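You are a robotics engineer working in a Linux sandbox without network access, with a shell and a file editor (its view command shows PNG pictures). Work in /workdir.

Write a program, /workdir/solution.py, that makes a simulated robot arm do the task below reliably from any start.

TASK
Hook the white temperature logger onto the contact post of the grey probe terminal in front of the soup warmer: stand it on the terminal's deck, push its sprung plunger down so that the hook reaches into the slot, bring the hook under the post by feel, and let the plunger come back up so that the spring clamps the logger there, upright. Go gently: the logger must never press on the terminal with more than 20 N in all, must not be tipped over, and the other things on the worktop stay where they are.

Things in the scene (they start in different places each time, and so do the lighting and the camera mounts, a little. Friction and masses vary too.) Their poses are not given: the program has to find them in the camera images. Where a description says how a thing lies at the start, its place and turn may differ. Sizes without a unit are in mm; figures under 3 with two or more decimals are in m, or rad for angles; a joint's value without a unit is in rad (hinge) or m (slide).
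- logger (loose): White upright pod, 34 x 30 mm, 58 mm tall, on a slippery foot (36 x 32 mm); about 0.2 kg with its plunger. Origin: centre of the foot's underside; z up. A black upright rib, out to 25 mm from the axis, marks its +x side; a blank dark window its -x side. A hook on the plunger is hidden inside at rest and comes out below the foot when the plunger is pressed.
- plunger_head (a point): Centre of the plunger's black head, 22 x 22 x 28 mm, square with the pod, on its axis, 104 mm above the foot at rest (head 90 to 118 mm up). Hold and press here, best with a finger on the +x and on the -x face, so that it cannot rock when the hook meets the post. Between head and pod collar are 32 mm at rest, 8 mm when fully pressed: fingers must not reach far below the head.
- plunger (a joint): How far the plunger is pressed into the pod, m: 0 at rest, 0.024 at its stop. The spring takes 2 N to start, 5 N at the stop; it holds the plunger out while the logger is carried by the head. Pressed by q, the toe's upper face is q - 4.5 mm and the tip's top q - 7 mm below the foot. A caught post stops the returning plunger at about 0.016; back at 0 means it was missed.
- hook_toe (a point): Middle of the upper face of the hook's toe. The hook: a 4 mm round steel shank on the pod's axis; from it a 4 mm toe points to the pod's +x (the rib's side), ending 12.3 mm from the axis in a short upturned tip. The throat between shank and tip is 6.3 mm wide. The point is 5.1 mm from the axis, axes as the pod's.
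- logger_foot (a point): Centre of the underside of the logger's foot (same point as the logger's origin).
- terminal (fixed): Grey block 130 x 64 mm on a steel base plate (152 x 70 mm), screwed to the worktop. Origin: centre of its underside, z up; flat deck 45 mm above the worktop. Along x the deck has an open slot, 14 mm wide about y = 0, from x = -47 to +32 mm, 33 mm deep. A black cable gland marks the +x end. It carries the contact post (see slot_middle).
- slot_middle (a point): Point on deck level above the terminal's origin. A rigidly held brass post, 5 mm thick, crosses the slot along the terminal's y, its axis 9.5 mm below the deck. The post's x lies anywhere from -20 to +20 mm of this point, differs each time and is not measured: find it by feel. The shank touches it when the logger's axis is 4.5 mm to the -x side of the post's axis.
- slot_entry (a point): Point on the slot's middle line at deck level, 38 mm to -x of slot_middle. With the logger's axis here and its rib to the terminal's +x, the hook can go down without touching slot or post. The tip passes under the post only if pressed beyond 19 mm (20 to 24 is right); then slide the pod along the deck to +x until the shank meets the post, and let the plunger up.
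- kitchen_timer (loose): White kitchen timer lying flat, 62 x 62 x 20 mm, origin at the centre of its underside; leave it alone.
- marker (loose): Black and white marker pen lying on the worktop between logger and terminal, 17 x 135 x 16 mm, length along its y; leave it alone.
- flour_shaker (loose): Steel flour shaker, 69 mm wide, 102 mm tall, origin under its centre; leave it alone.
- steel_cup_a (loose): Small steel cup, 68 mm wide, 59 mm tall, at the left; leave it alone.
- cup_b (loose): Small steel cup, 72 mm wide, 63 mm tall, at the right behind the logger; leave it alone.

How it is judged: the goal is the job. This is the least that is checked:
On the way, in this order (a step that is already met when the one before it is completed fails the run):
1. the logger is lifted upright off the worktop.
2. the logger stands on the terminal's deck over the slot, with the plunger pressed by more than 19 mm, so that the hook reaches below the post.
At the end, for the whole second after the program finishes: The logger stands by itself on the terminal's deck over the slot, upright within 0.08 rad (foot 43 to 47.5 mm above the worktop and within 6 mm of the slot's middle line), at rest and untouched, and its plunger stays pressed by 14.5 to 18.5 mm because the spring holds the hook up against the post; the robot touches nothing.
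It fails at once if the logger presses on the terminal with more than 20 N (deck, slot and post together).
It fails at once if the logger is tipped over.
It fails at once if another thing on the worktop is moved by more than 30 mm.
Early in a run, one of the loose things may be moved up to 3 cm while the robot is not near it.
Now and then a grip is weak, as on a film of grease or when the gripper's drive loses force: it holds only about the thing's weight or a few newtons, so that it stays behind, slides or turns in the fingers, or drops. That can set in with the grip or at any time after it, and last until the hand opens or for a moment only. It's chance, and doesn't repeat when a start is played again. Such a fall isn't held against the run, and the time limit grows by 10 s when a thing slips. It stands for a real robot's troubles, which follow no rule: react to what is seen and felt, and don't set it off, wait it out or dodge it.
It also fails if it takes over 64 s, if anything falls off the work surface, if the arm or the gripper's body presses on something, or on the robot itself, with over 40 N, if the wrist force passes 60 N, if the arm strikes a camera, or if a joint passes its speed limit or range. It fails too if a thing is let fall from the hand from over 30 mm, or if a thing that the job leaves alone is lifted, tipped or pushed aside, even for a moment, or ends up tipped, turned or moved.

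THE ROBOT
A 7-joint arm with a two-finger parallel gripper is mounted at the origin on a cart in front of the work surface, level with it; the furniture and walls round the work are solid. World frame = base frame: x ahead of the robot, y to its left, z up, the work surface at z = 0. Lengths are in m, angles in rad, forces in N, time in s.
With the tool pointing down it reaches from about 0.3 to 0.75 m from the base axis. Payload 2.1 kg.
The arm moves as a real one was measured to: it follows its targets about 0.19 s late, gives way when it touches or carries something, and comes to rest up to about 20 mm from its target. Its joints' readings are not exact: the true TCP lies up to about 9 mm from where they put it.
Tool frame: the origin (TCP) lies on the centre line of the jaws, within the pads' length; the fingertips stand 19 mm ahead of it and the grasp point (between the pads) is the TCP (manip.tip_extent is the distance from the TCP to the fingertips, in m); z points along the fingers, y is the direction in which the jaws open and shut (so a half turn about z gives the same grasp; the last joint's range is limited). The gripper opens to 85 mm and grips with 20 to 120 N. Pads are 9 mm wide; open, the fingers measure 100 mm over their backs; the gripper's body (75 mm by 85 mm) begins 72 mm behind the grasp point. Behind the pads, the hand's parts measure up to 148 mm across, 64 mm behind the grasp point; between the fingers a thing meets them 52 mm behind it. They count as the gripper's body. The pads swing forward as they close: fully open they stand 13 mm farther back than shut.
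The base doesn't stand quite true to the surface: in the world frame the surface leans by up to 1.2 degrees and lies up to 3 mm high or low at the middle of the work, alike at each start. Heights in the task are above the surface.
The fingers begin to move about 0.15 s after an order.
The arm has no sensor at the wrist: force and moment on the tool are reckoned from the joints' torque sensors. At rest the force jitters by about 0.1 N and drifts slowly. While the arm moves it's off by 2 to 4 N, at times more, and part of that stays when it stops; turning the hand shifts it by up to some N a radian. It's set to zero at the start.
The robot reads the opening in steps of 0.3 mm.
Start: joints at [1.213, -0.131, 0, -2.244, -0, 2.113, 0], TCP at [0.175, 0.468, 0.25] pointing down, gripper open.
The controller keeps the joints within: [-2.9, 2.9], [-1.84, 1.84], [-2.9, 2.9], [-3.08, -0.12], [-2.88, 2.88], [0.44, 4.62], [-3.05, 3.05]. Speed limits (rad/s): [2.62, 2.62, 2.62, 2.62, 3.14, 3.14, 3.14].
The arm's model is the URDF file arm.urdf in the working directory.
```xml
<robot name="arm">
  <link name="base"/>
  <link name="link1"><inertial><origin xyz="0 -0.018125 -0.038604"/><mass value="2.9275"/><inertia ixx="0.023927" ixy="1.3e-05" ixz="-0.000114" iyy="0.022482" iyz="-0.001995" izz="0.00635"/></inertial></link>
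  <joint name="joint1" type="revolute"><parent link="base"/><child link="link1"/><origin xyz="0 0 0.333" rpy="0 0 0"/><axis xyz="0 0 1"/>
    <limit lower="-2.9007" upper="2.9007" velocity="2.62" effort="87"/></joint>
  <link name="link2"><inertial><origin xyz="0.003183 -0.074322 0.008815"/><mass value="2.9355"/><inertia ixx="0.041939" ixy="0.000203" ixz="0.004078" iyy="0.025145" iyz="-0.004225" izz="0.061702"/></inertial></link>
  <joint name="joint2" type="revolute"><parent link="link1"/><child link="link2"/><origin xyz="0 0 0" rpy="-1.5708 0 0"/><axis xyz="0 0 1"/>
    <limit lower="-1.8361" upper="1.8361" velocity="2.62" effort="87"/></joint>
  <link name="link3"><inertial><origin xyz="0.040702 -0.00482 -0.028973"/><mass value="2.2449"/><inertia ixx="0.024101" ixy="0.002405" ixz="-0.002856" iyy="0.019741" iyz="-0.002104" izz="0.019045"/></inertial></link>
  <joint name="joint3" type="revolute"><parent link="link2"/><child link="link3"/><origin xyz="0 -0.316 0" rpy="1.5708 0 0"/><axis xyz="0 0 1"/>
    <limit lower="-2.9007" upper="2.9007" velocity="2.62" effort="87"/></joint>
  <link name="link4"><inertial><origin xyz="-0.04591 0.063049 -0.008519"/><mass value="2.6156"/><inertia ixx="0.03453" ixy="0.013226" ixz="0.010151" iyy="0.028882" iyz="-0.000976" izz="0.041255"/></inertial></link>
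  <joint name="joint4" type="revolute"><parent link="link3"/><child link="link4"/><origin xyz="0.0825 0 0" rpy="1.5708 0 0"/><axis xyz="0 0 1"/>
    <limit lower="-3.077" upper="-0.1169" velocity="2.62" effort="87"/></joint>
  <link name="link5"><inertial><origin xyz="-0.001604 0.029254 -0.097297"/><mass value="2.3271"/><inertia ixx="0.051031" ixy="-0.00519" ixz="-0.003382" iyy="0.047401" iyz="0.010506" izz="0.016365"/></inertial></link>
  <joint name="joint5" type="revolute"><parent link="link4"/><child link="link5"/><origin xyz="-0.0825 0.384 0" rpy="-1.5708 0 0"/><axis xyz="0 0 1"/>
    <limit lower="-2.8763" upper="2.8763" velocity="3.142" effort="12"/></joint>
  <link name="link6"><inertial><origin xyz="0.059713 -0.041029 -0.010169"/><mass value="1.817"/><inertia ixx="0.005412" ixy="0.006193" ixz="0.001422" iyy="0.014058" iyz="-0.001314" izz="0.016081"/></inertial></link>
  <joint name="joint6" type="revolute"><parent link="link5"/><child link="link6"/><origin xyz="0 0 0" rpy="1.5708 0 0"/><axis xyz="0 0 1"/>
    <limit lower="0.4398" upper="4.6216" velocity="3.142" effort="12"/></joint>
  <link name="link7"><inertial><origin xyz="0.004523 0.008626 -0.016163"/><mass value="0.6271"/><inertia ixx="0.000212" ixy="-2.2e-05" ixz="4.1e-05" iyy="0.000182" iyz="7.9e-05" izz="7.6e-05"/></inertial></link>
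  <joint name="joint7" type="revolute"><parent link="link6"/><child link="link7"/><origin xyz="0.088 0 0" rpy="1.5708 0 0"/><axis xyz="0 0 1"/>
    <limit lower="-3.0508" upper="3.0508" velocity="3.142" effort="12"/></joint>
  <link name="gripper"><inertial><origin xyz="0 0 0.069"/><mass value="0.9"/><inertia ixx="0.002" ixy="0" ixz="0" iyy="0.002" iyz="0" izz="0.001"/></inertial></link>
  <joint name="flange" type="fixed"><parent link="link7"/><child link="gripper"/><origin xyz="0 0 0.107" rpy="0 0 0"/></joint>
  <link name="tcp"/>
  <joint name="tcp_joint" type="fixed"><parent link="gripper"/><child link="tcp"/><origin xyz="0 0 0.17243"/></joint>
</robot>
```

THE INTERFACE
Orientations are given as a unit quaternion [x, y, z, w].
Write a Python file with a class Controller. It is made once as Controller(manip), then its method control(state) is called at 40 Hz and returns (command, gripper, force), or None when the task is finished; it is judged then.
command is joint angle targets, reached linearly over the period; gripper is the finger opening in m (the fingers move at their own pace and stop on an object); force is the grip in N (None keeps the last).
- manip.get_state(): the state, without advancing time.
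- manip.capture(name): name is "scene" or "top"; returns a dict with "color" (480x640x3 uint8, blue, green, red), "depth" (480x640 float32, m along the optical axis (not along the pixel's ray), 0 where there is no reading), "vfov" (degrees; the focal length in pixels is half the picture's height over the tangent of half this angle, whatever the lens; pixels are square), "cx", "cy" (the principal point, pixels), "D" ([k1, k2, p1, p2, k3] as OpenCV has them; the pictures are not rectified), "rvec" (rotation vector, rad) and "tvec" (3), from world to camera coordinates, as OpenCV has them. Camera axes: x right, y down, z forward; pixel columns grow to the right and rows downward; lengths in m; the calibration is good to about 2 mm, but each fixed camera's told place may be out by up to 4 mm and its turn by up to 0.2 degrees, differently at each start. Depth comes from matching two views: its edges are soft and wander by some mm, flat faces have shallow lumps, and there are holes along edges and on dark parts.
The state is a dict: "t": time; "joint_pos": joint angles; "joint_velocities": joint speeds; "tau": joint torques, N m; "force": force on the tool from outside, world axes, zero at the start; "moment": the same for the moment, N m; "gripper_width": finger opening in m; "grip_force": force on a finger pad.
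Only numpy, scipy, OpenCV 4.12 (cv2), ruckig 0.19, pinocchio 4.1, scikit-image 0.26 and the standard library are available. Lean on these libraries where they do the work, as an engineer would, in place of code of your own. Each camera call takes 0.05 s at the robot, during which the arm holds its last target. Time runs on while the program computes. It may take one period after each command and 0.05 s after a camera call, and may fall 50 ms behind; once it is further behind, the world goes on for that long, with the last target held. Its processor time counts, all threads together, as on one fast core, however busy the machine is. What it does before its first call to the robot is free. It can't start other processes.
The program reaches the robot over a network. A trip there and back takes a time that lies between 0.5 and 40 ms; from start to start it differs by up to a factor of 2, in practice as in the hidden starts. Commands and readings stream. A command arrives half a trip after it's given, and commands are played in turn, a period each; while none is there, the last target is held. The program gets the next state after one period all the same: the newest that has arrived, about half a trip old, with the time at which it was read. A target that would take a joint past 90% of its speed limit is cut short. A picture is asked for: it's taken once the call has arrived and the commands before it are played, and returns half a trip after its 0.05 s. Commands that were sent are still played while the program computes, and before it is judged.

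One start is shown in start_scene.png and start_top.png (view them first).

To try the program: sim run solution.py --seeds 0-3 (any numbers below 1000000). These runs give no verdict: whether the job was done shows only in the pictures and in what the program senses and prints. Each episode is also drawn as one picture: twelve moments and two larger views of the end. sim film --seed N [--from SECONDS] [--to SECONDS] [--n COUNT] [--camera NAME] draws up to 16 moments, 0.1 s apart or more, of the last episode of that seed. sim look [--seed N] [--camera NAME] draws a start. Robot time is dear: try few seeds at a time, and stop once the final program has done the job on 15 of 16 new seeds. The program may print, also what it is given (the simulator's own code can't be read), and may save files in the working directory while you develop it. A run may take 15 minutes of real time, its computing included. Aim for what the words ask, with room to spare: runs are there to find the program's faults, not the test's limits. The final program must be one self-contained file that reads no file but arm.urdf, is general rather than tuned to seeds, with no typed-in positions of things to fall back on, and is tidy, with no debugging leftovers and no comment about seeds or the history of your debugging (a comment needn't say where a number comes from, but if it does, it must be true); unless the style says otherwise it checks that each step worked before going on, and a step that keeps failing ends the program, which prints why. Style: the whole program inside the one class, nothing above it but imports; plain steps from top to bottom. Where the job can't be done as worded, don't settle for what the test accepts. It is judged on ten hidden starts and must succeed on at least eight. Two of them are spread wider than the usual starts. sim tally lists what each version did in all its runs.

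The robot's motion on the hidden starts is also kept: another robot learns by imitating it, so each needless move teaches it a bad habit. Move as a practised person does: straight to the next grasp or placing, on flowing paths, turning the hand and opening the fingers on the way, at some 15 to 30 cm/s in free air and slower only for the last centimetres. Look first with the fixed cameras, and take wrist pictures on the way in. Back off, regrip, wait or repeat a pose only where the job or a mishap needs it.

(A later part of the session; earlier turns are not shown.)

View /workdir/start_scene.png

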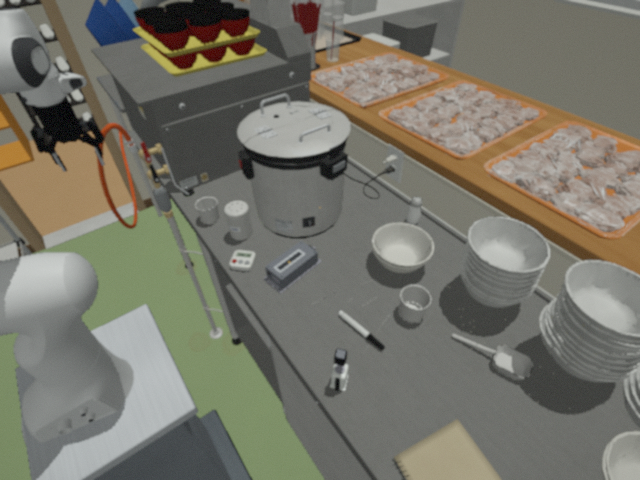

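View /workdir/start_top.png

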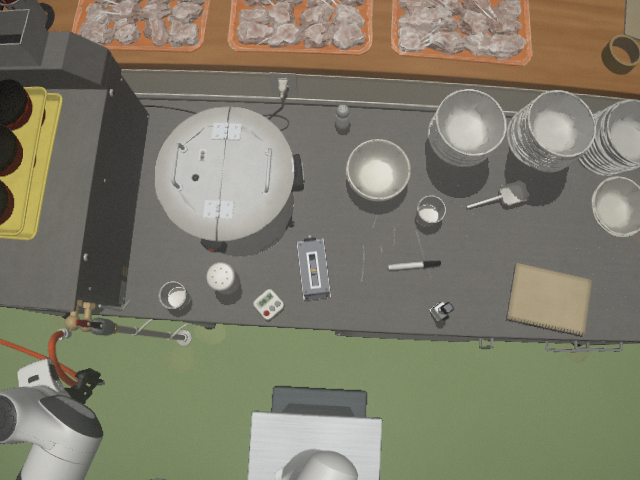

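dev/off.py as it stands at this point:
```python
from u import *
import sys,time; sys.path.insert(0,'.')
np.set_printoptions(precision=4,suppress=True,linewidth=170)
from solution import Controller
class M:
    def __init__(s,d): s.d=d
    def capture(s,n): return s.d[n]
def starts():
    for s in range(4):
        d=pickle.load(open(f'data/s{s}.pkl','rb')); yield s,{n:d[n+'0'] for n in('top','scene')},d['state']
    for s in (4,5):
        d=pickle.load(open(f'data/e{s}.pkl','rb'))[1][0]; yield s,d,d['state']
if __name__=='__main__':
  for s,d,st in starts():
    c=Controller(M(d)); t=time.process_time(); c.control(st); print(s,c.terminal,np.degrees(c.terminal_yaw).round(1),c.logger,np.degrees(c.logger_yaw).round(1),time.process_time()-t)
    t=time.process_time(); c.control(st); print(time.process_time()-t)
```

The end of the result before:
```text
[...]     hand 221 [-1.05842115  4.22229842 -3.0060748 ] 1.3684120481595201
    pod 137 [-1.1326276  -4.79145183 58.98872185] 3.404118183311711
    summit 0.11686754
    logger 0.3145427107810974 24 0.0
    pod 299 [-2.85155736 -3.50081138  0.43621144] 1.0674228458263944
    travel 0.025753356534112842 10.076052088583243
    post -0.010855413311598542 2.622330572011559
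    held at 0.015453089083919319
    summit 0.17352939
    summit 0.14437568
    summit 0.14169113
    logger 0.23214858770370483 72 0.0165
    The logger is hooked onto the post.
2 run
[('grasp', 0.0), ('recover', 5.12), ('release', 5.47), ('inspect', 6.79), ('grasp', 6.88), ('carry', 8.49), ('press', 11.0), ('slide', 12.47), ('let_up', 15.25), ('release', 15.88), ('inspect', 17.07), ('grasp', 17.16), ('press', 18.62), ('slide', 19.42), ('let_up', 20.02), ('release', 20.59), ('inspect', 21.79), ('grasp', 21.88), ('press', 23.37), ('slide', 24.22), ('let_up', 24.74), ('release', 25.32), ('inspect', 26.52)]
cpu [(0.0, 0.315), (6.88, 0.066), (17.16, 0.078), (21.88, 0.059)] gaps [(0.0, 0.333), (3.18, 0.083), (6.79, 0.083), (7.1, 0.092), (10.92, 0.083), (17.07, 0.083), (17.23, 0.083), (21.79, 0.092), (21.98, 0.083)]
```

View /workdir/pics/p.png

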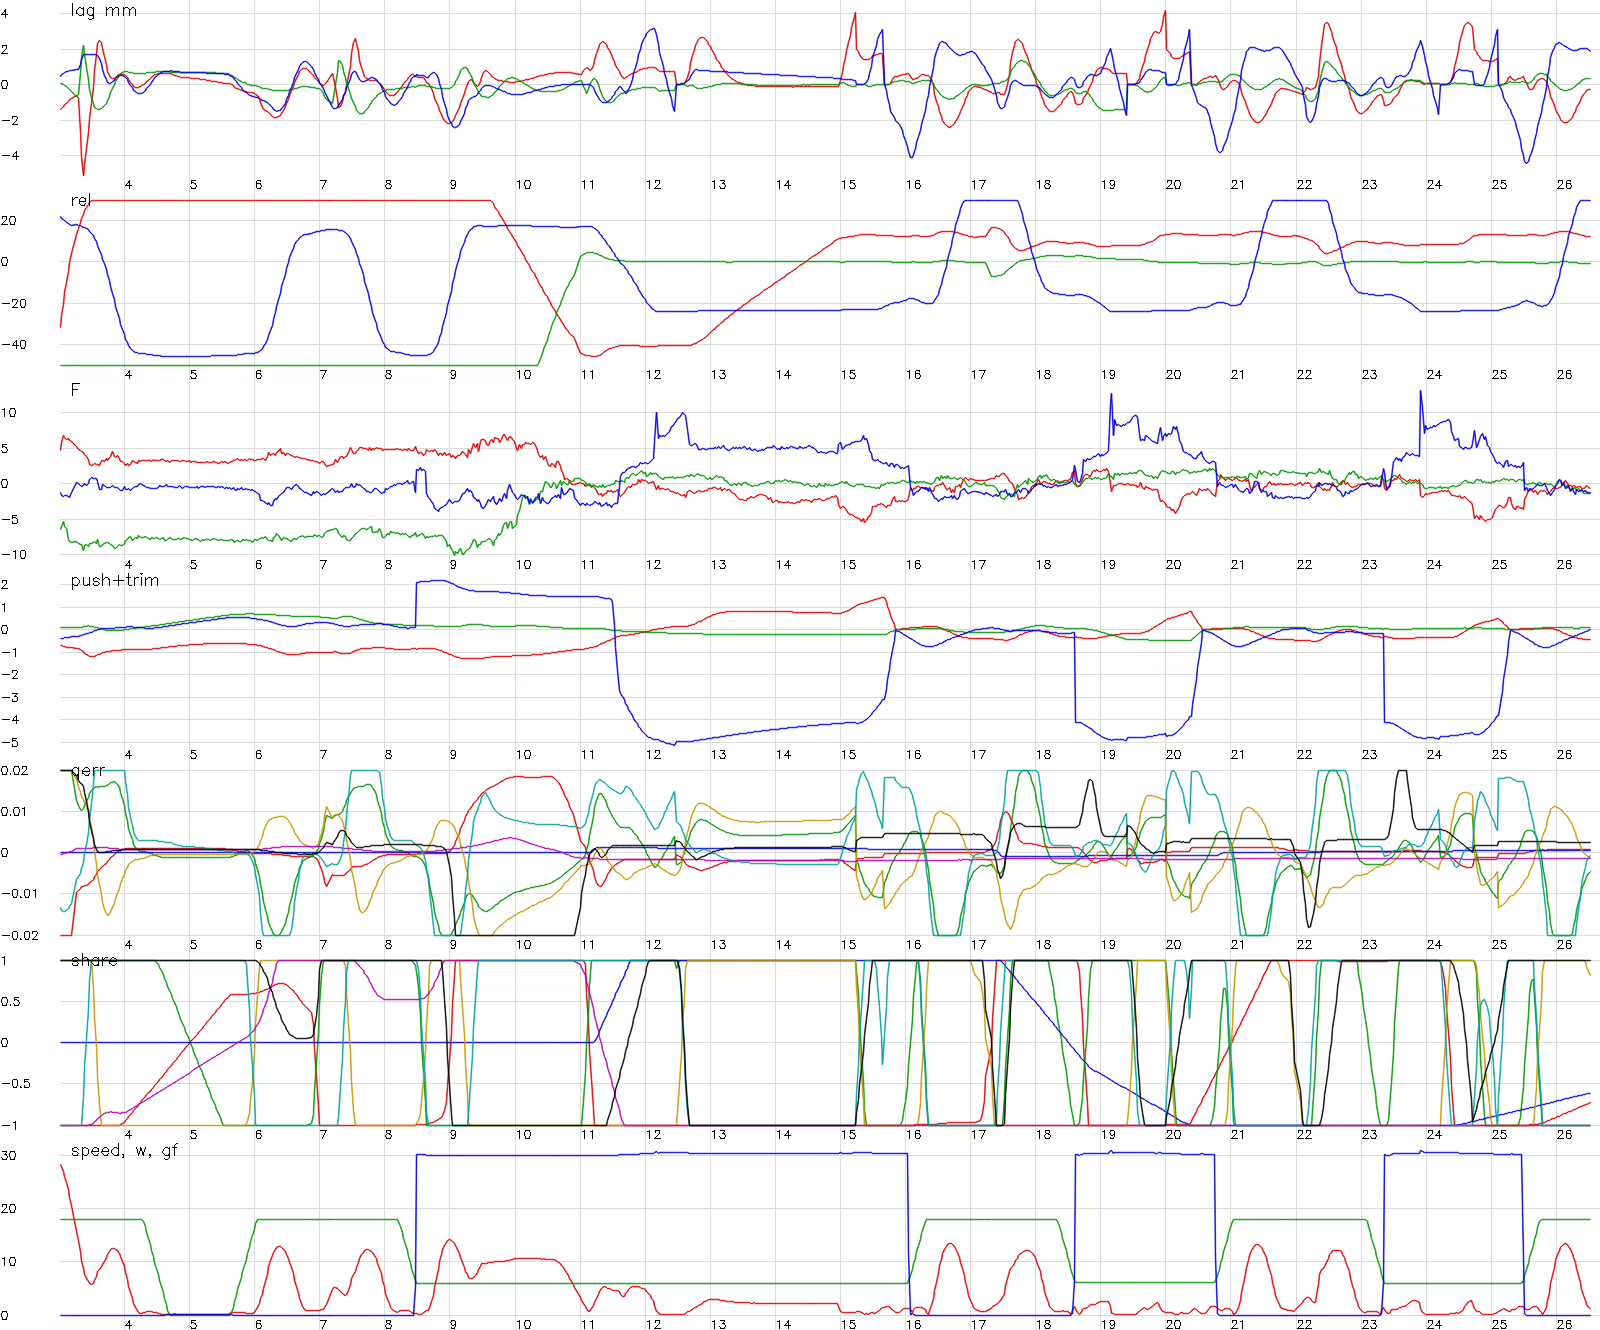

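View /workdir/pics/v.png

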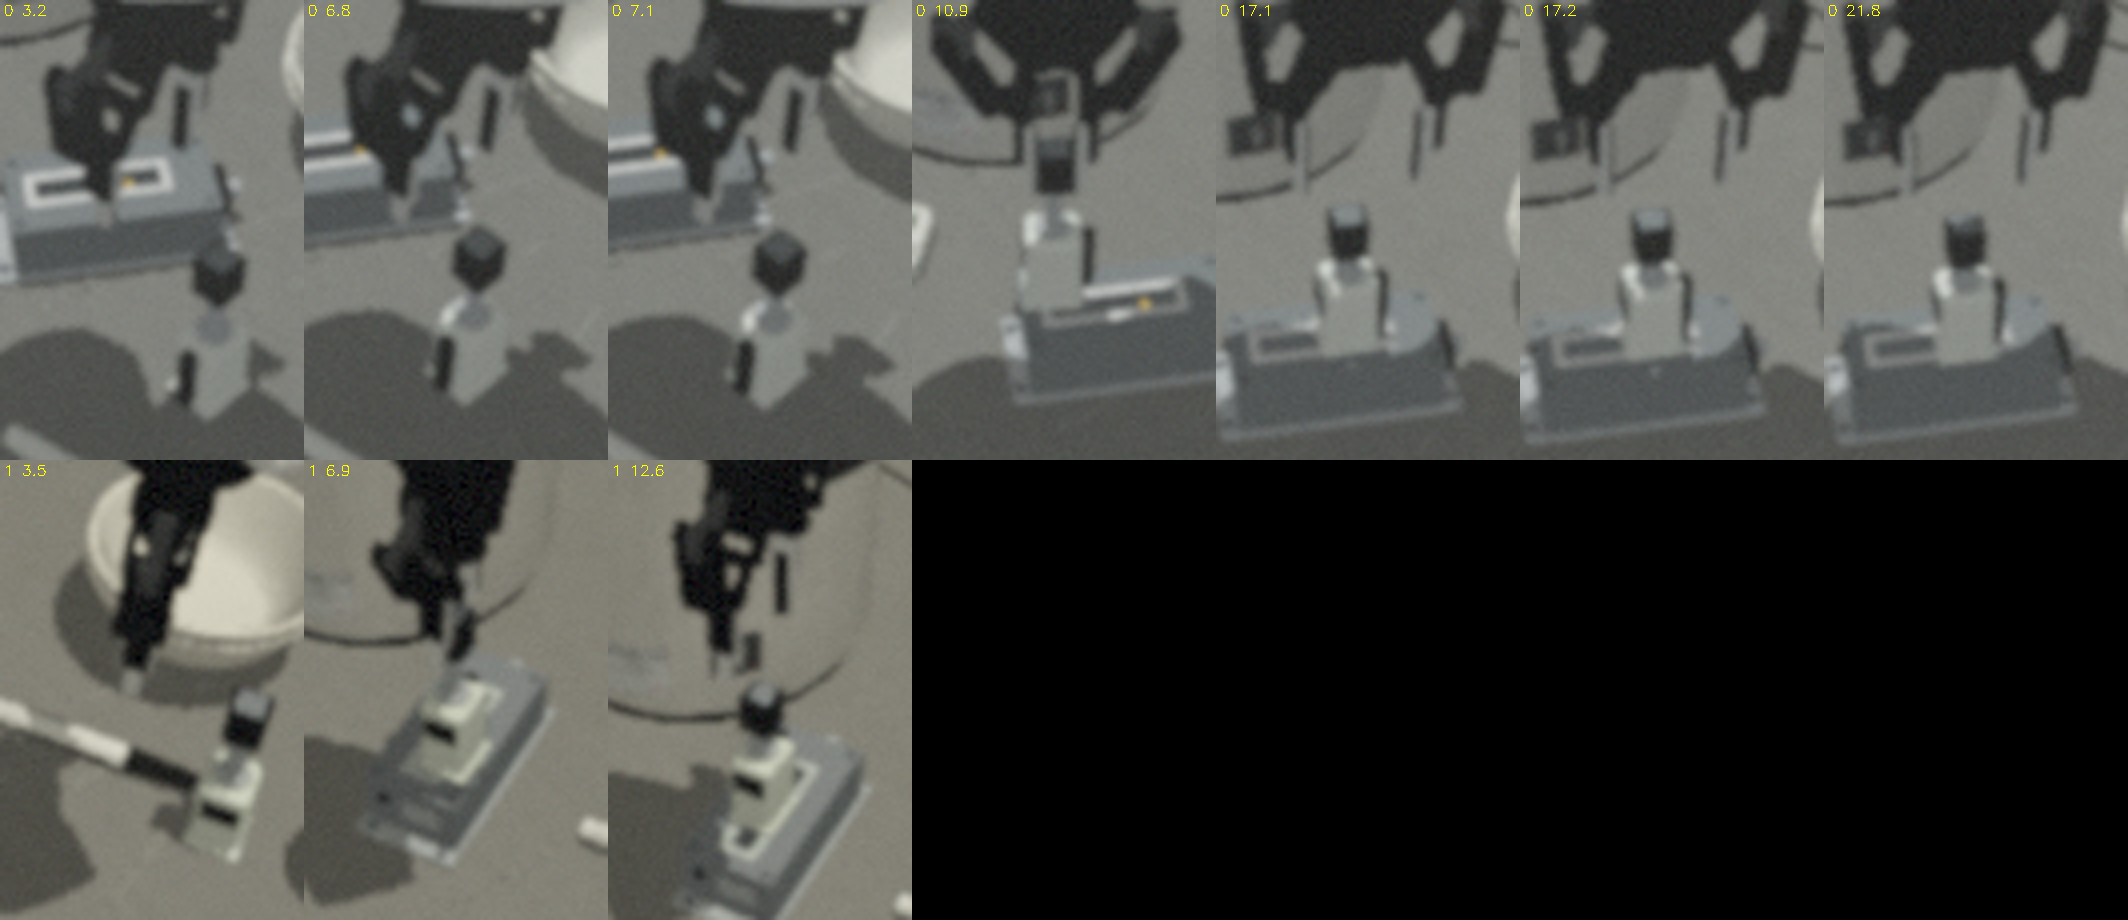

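```bash
cd /workdir; cat > dev/t2.py <<'E'
from off import *
L,C,D=pickle.load(open('data/r0.pkl','rb'))
m=M({n:c for n,i,c in C[:2]}); c=Controller(m); c.control(L[0]); print(c.logger,c.logger_yaw,c.level)
for l in L[100:340:10]: print(round(l['t'],2),l['x'],l['p'],l['off'],l['gripper_width'])
out=[]
for n,i,k in C[1:5]:
    im=cv2.resize(k['color'],None,fx=6,fy=6,interpolation=cv2.INTER_CUBIC)
    T=c.forward(L[i]['joint_pos'])
    for p in proj(k,[c.logger,c.logger+[0,0,.118],T.translation]+[T.act(np.array([0,a,.015])) for a in(-.03,.03)]): cv2.circle(im,tuple(((p+.5)*6).astype(int)),3,(0,0,255),-1)
    u,v=(proj(k,c.logger)[0]*6).astype(int); out.append(im[v-600:v+100,u-220:u+220])
cv2.imwrite('pics/v.png',np.hstack(out))
E
python3 dev/t2.py
```

View /workdir/pics/v.png

```text
summit 0.11483681
summit 0.11681646
logger 0.2148188352584839 48 0.0
grip 1.5707963267948966 0 1.0
[ 0.526  -0.1977  0.0036] 3.2730390695129135 [[ 0.9998  0.      0.0189]
 [ 0.      1.     -0.0017]
 [-0.0189  0.0017  0.9998]]
2.81 [ 0.4763 -0.1001  0.1856 -1.0501  0.    ] [ 0.4626 -0.0732  0.1885] [0. 0. 0.] 0.059888000000000004
3.06 [ 0.5082 -0.1604  0.1788 -1.29    0.    ] [ 0.4971 -0.1378  0.1808] [0. 0. 0.] 0.059888000000000004
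3.37 [ 0.526  -0.1932  0.174  -1.419   0.    ] [ 0.5241 -0.1879  0.1746] [-0.0029  0.0022  0.002 ] 0.059888000000000004
3.62 [ 0.531  -0.2001  0.1538 -1.4393  0.    ] [ 0.5289 -0.1971  0.1634] [-0.0029  0.0022  0.002 ] 0.059888000000000004
3.87 [ 0.531  -0.2001  0.1247 -1.4393  0.    ] [ 0.5306 -0.2001  0.1362] [-0.0029  0.0022  0.002 ] 0.059888000000000004
4.12 [ 0.531  -0.2001  0.1127 -1.4393  0.    ] [ 0.5307 -0.2007  0.1148] [-0.0029  0.0022  0.002 ] 0.059888000000000004
4.37 [ 0.531  -0.2001  0.1126 -1.4393  0.    ] [ 0.5305 -0.2006  0.1127] [-0.0029  0.0022  0.002 ] 0.047728
4.62 [ 0.531  -0.2001  0.1126 -1.4393  0.    ] [ 0.5301 -0.2005  0.1119] [-0.0029  0.0022  0.002 ] 0.010336000000000001
4.87 [ 0.531  -0.2001  0.1126 -1.4393  0.    ] [ 0.5303 -0.2005  0.1119] [-0.0029  0.0022  0.002 ] 0.0
5.12 [ 0.531  -0.2001  0.1126 -1.4393  0.    ] [ 0.5304 -0.2006  0.1119] [-0.0029  0.0022  0.002 ] 0.0
5.37 [ 0.531  -0.2001  0.1126 -1.4393  0.    ] [ 0.5305 -0.2006  0.112 ] [-0.0029  0.0022  0.002 ] 0.0
5.62 [ 0.531  -0.2001  0.1126 -1.4393  0.    ] [ 0.5307 -0.2006  0.1121] [-0.0029  0.0022  0.002 ] 0.0
5.87 [ 0.531  -0.2001  0.1126 -1.4393  0.    ] [ 0.5314 -0.2004  0.113 ] [-0.0029  0.0022  0.002 ] 0.034656
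6.12 [ 0.531  -0.2001  0.1212 -1.4393  0.    ] [ 0.5323 -0.2006  0.1155] [-0.0029  0.0022  0.002 ] 0.059888000000000004
6.37 [ 0.531  -0.2001  0.1512 -1.4393  0.    ] [ 0.5328 -0.2007  0.1391] [-0.0029  0.0022  0.002 ] 0.059888000000000004
6.62 [ 0.531  -0.2001  0.1714 -1.4393  0.    ] [ 0.531  -0.1999  0.166 ] [-0.0029  0.0022  0.002 ] 0.059888000000000004
6.92 [ 0.5311 -0.2003  0.1726 -1.4397  0.    ] [ 0.5308 -0.1998  0.1719] [-0.0029  0.0022  0.002 ] 0.059888000000000004
7.24 [ 0.5336 -0.2098  0.1725 -1.4582  0.    ] [ 0.5328 -0.2063  0.1739] [-0.0024  0.0017  0.0013] 0.059888000000000004
7.49 [ 0.5352 -0.217   0.1599 -1.4728  0.    ] [ 0.5337 -0.2143  0.1682] [-0.0024  0.0017  0.0013] 0.059888000000000004
7.74 [ 0.5352 -0.217   0.1307 -1.4729  0.    ] [ 0.5355 -0.2157  0.1428] [-0.0024  0.0017  0.0013] 0.059888000000000004
7.99 [ 0.5352 -0.217   0.1138 -1.4729  0.    ] [ 0.5356 -0.2168  0.118 ] [-0.0024  0.0017  0.0013] 0.059888000000000004
8.24 [ 0.5352 -0.217   0.1132 -1.4729  0.    ] [ 0.5355 -0.2169  0.114 ] [-0.0024  0.0017  0.0013] 0.055328
8.49 [ 0.5352 -0.217   0.1132 -1.4729  0.    ] [ 0.5348 -0.2167  0.1127] [-0.0024  0.0017  0.0013] 0.01976
8.74 [ 0.5352 -0.217   0.1218 -1.4729  0.    ] [ 0.5356 -0.2171  0.1146] [-0.0024  0.0017  0.0013] 0.01976
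```

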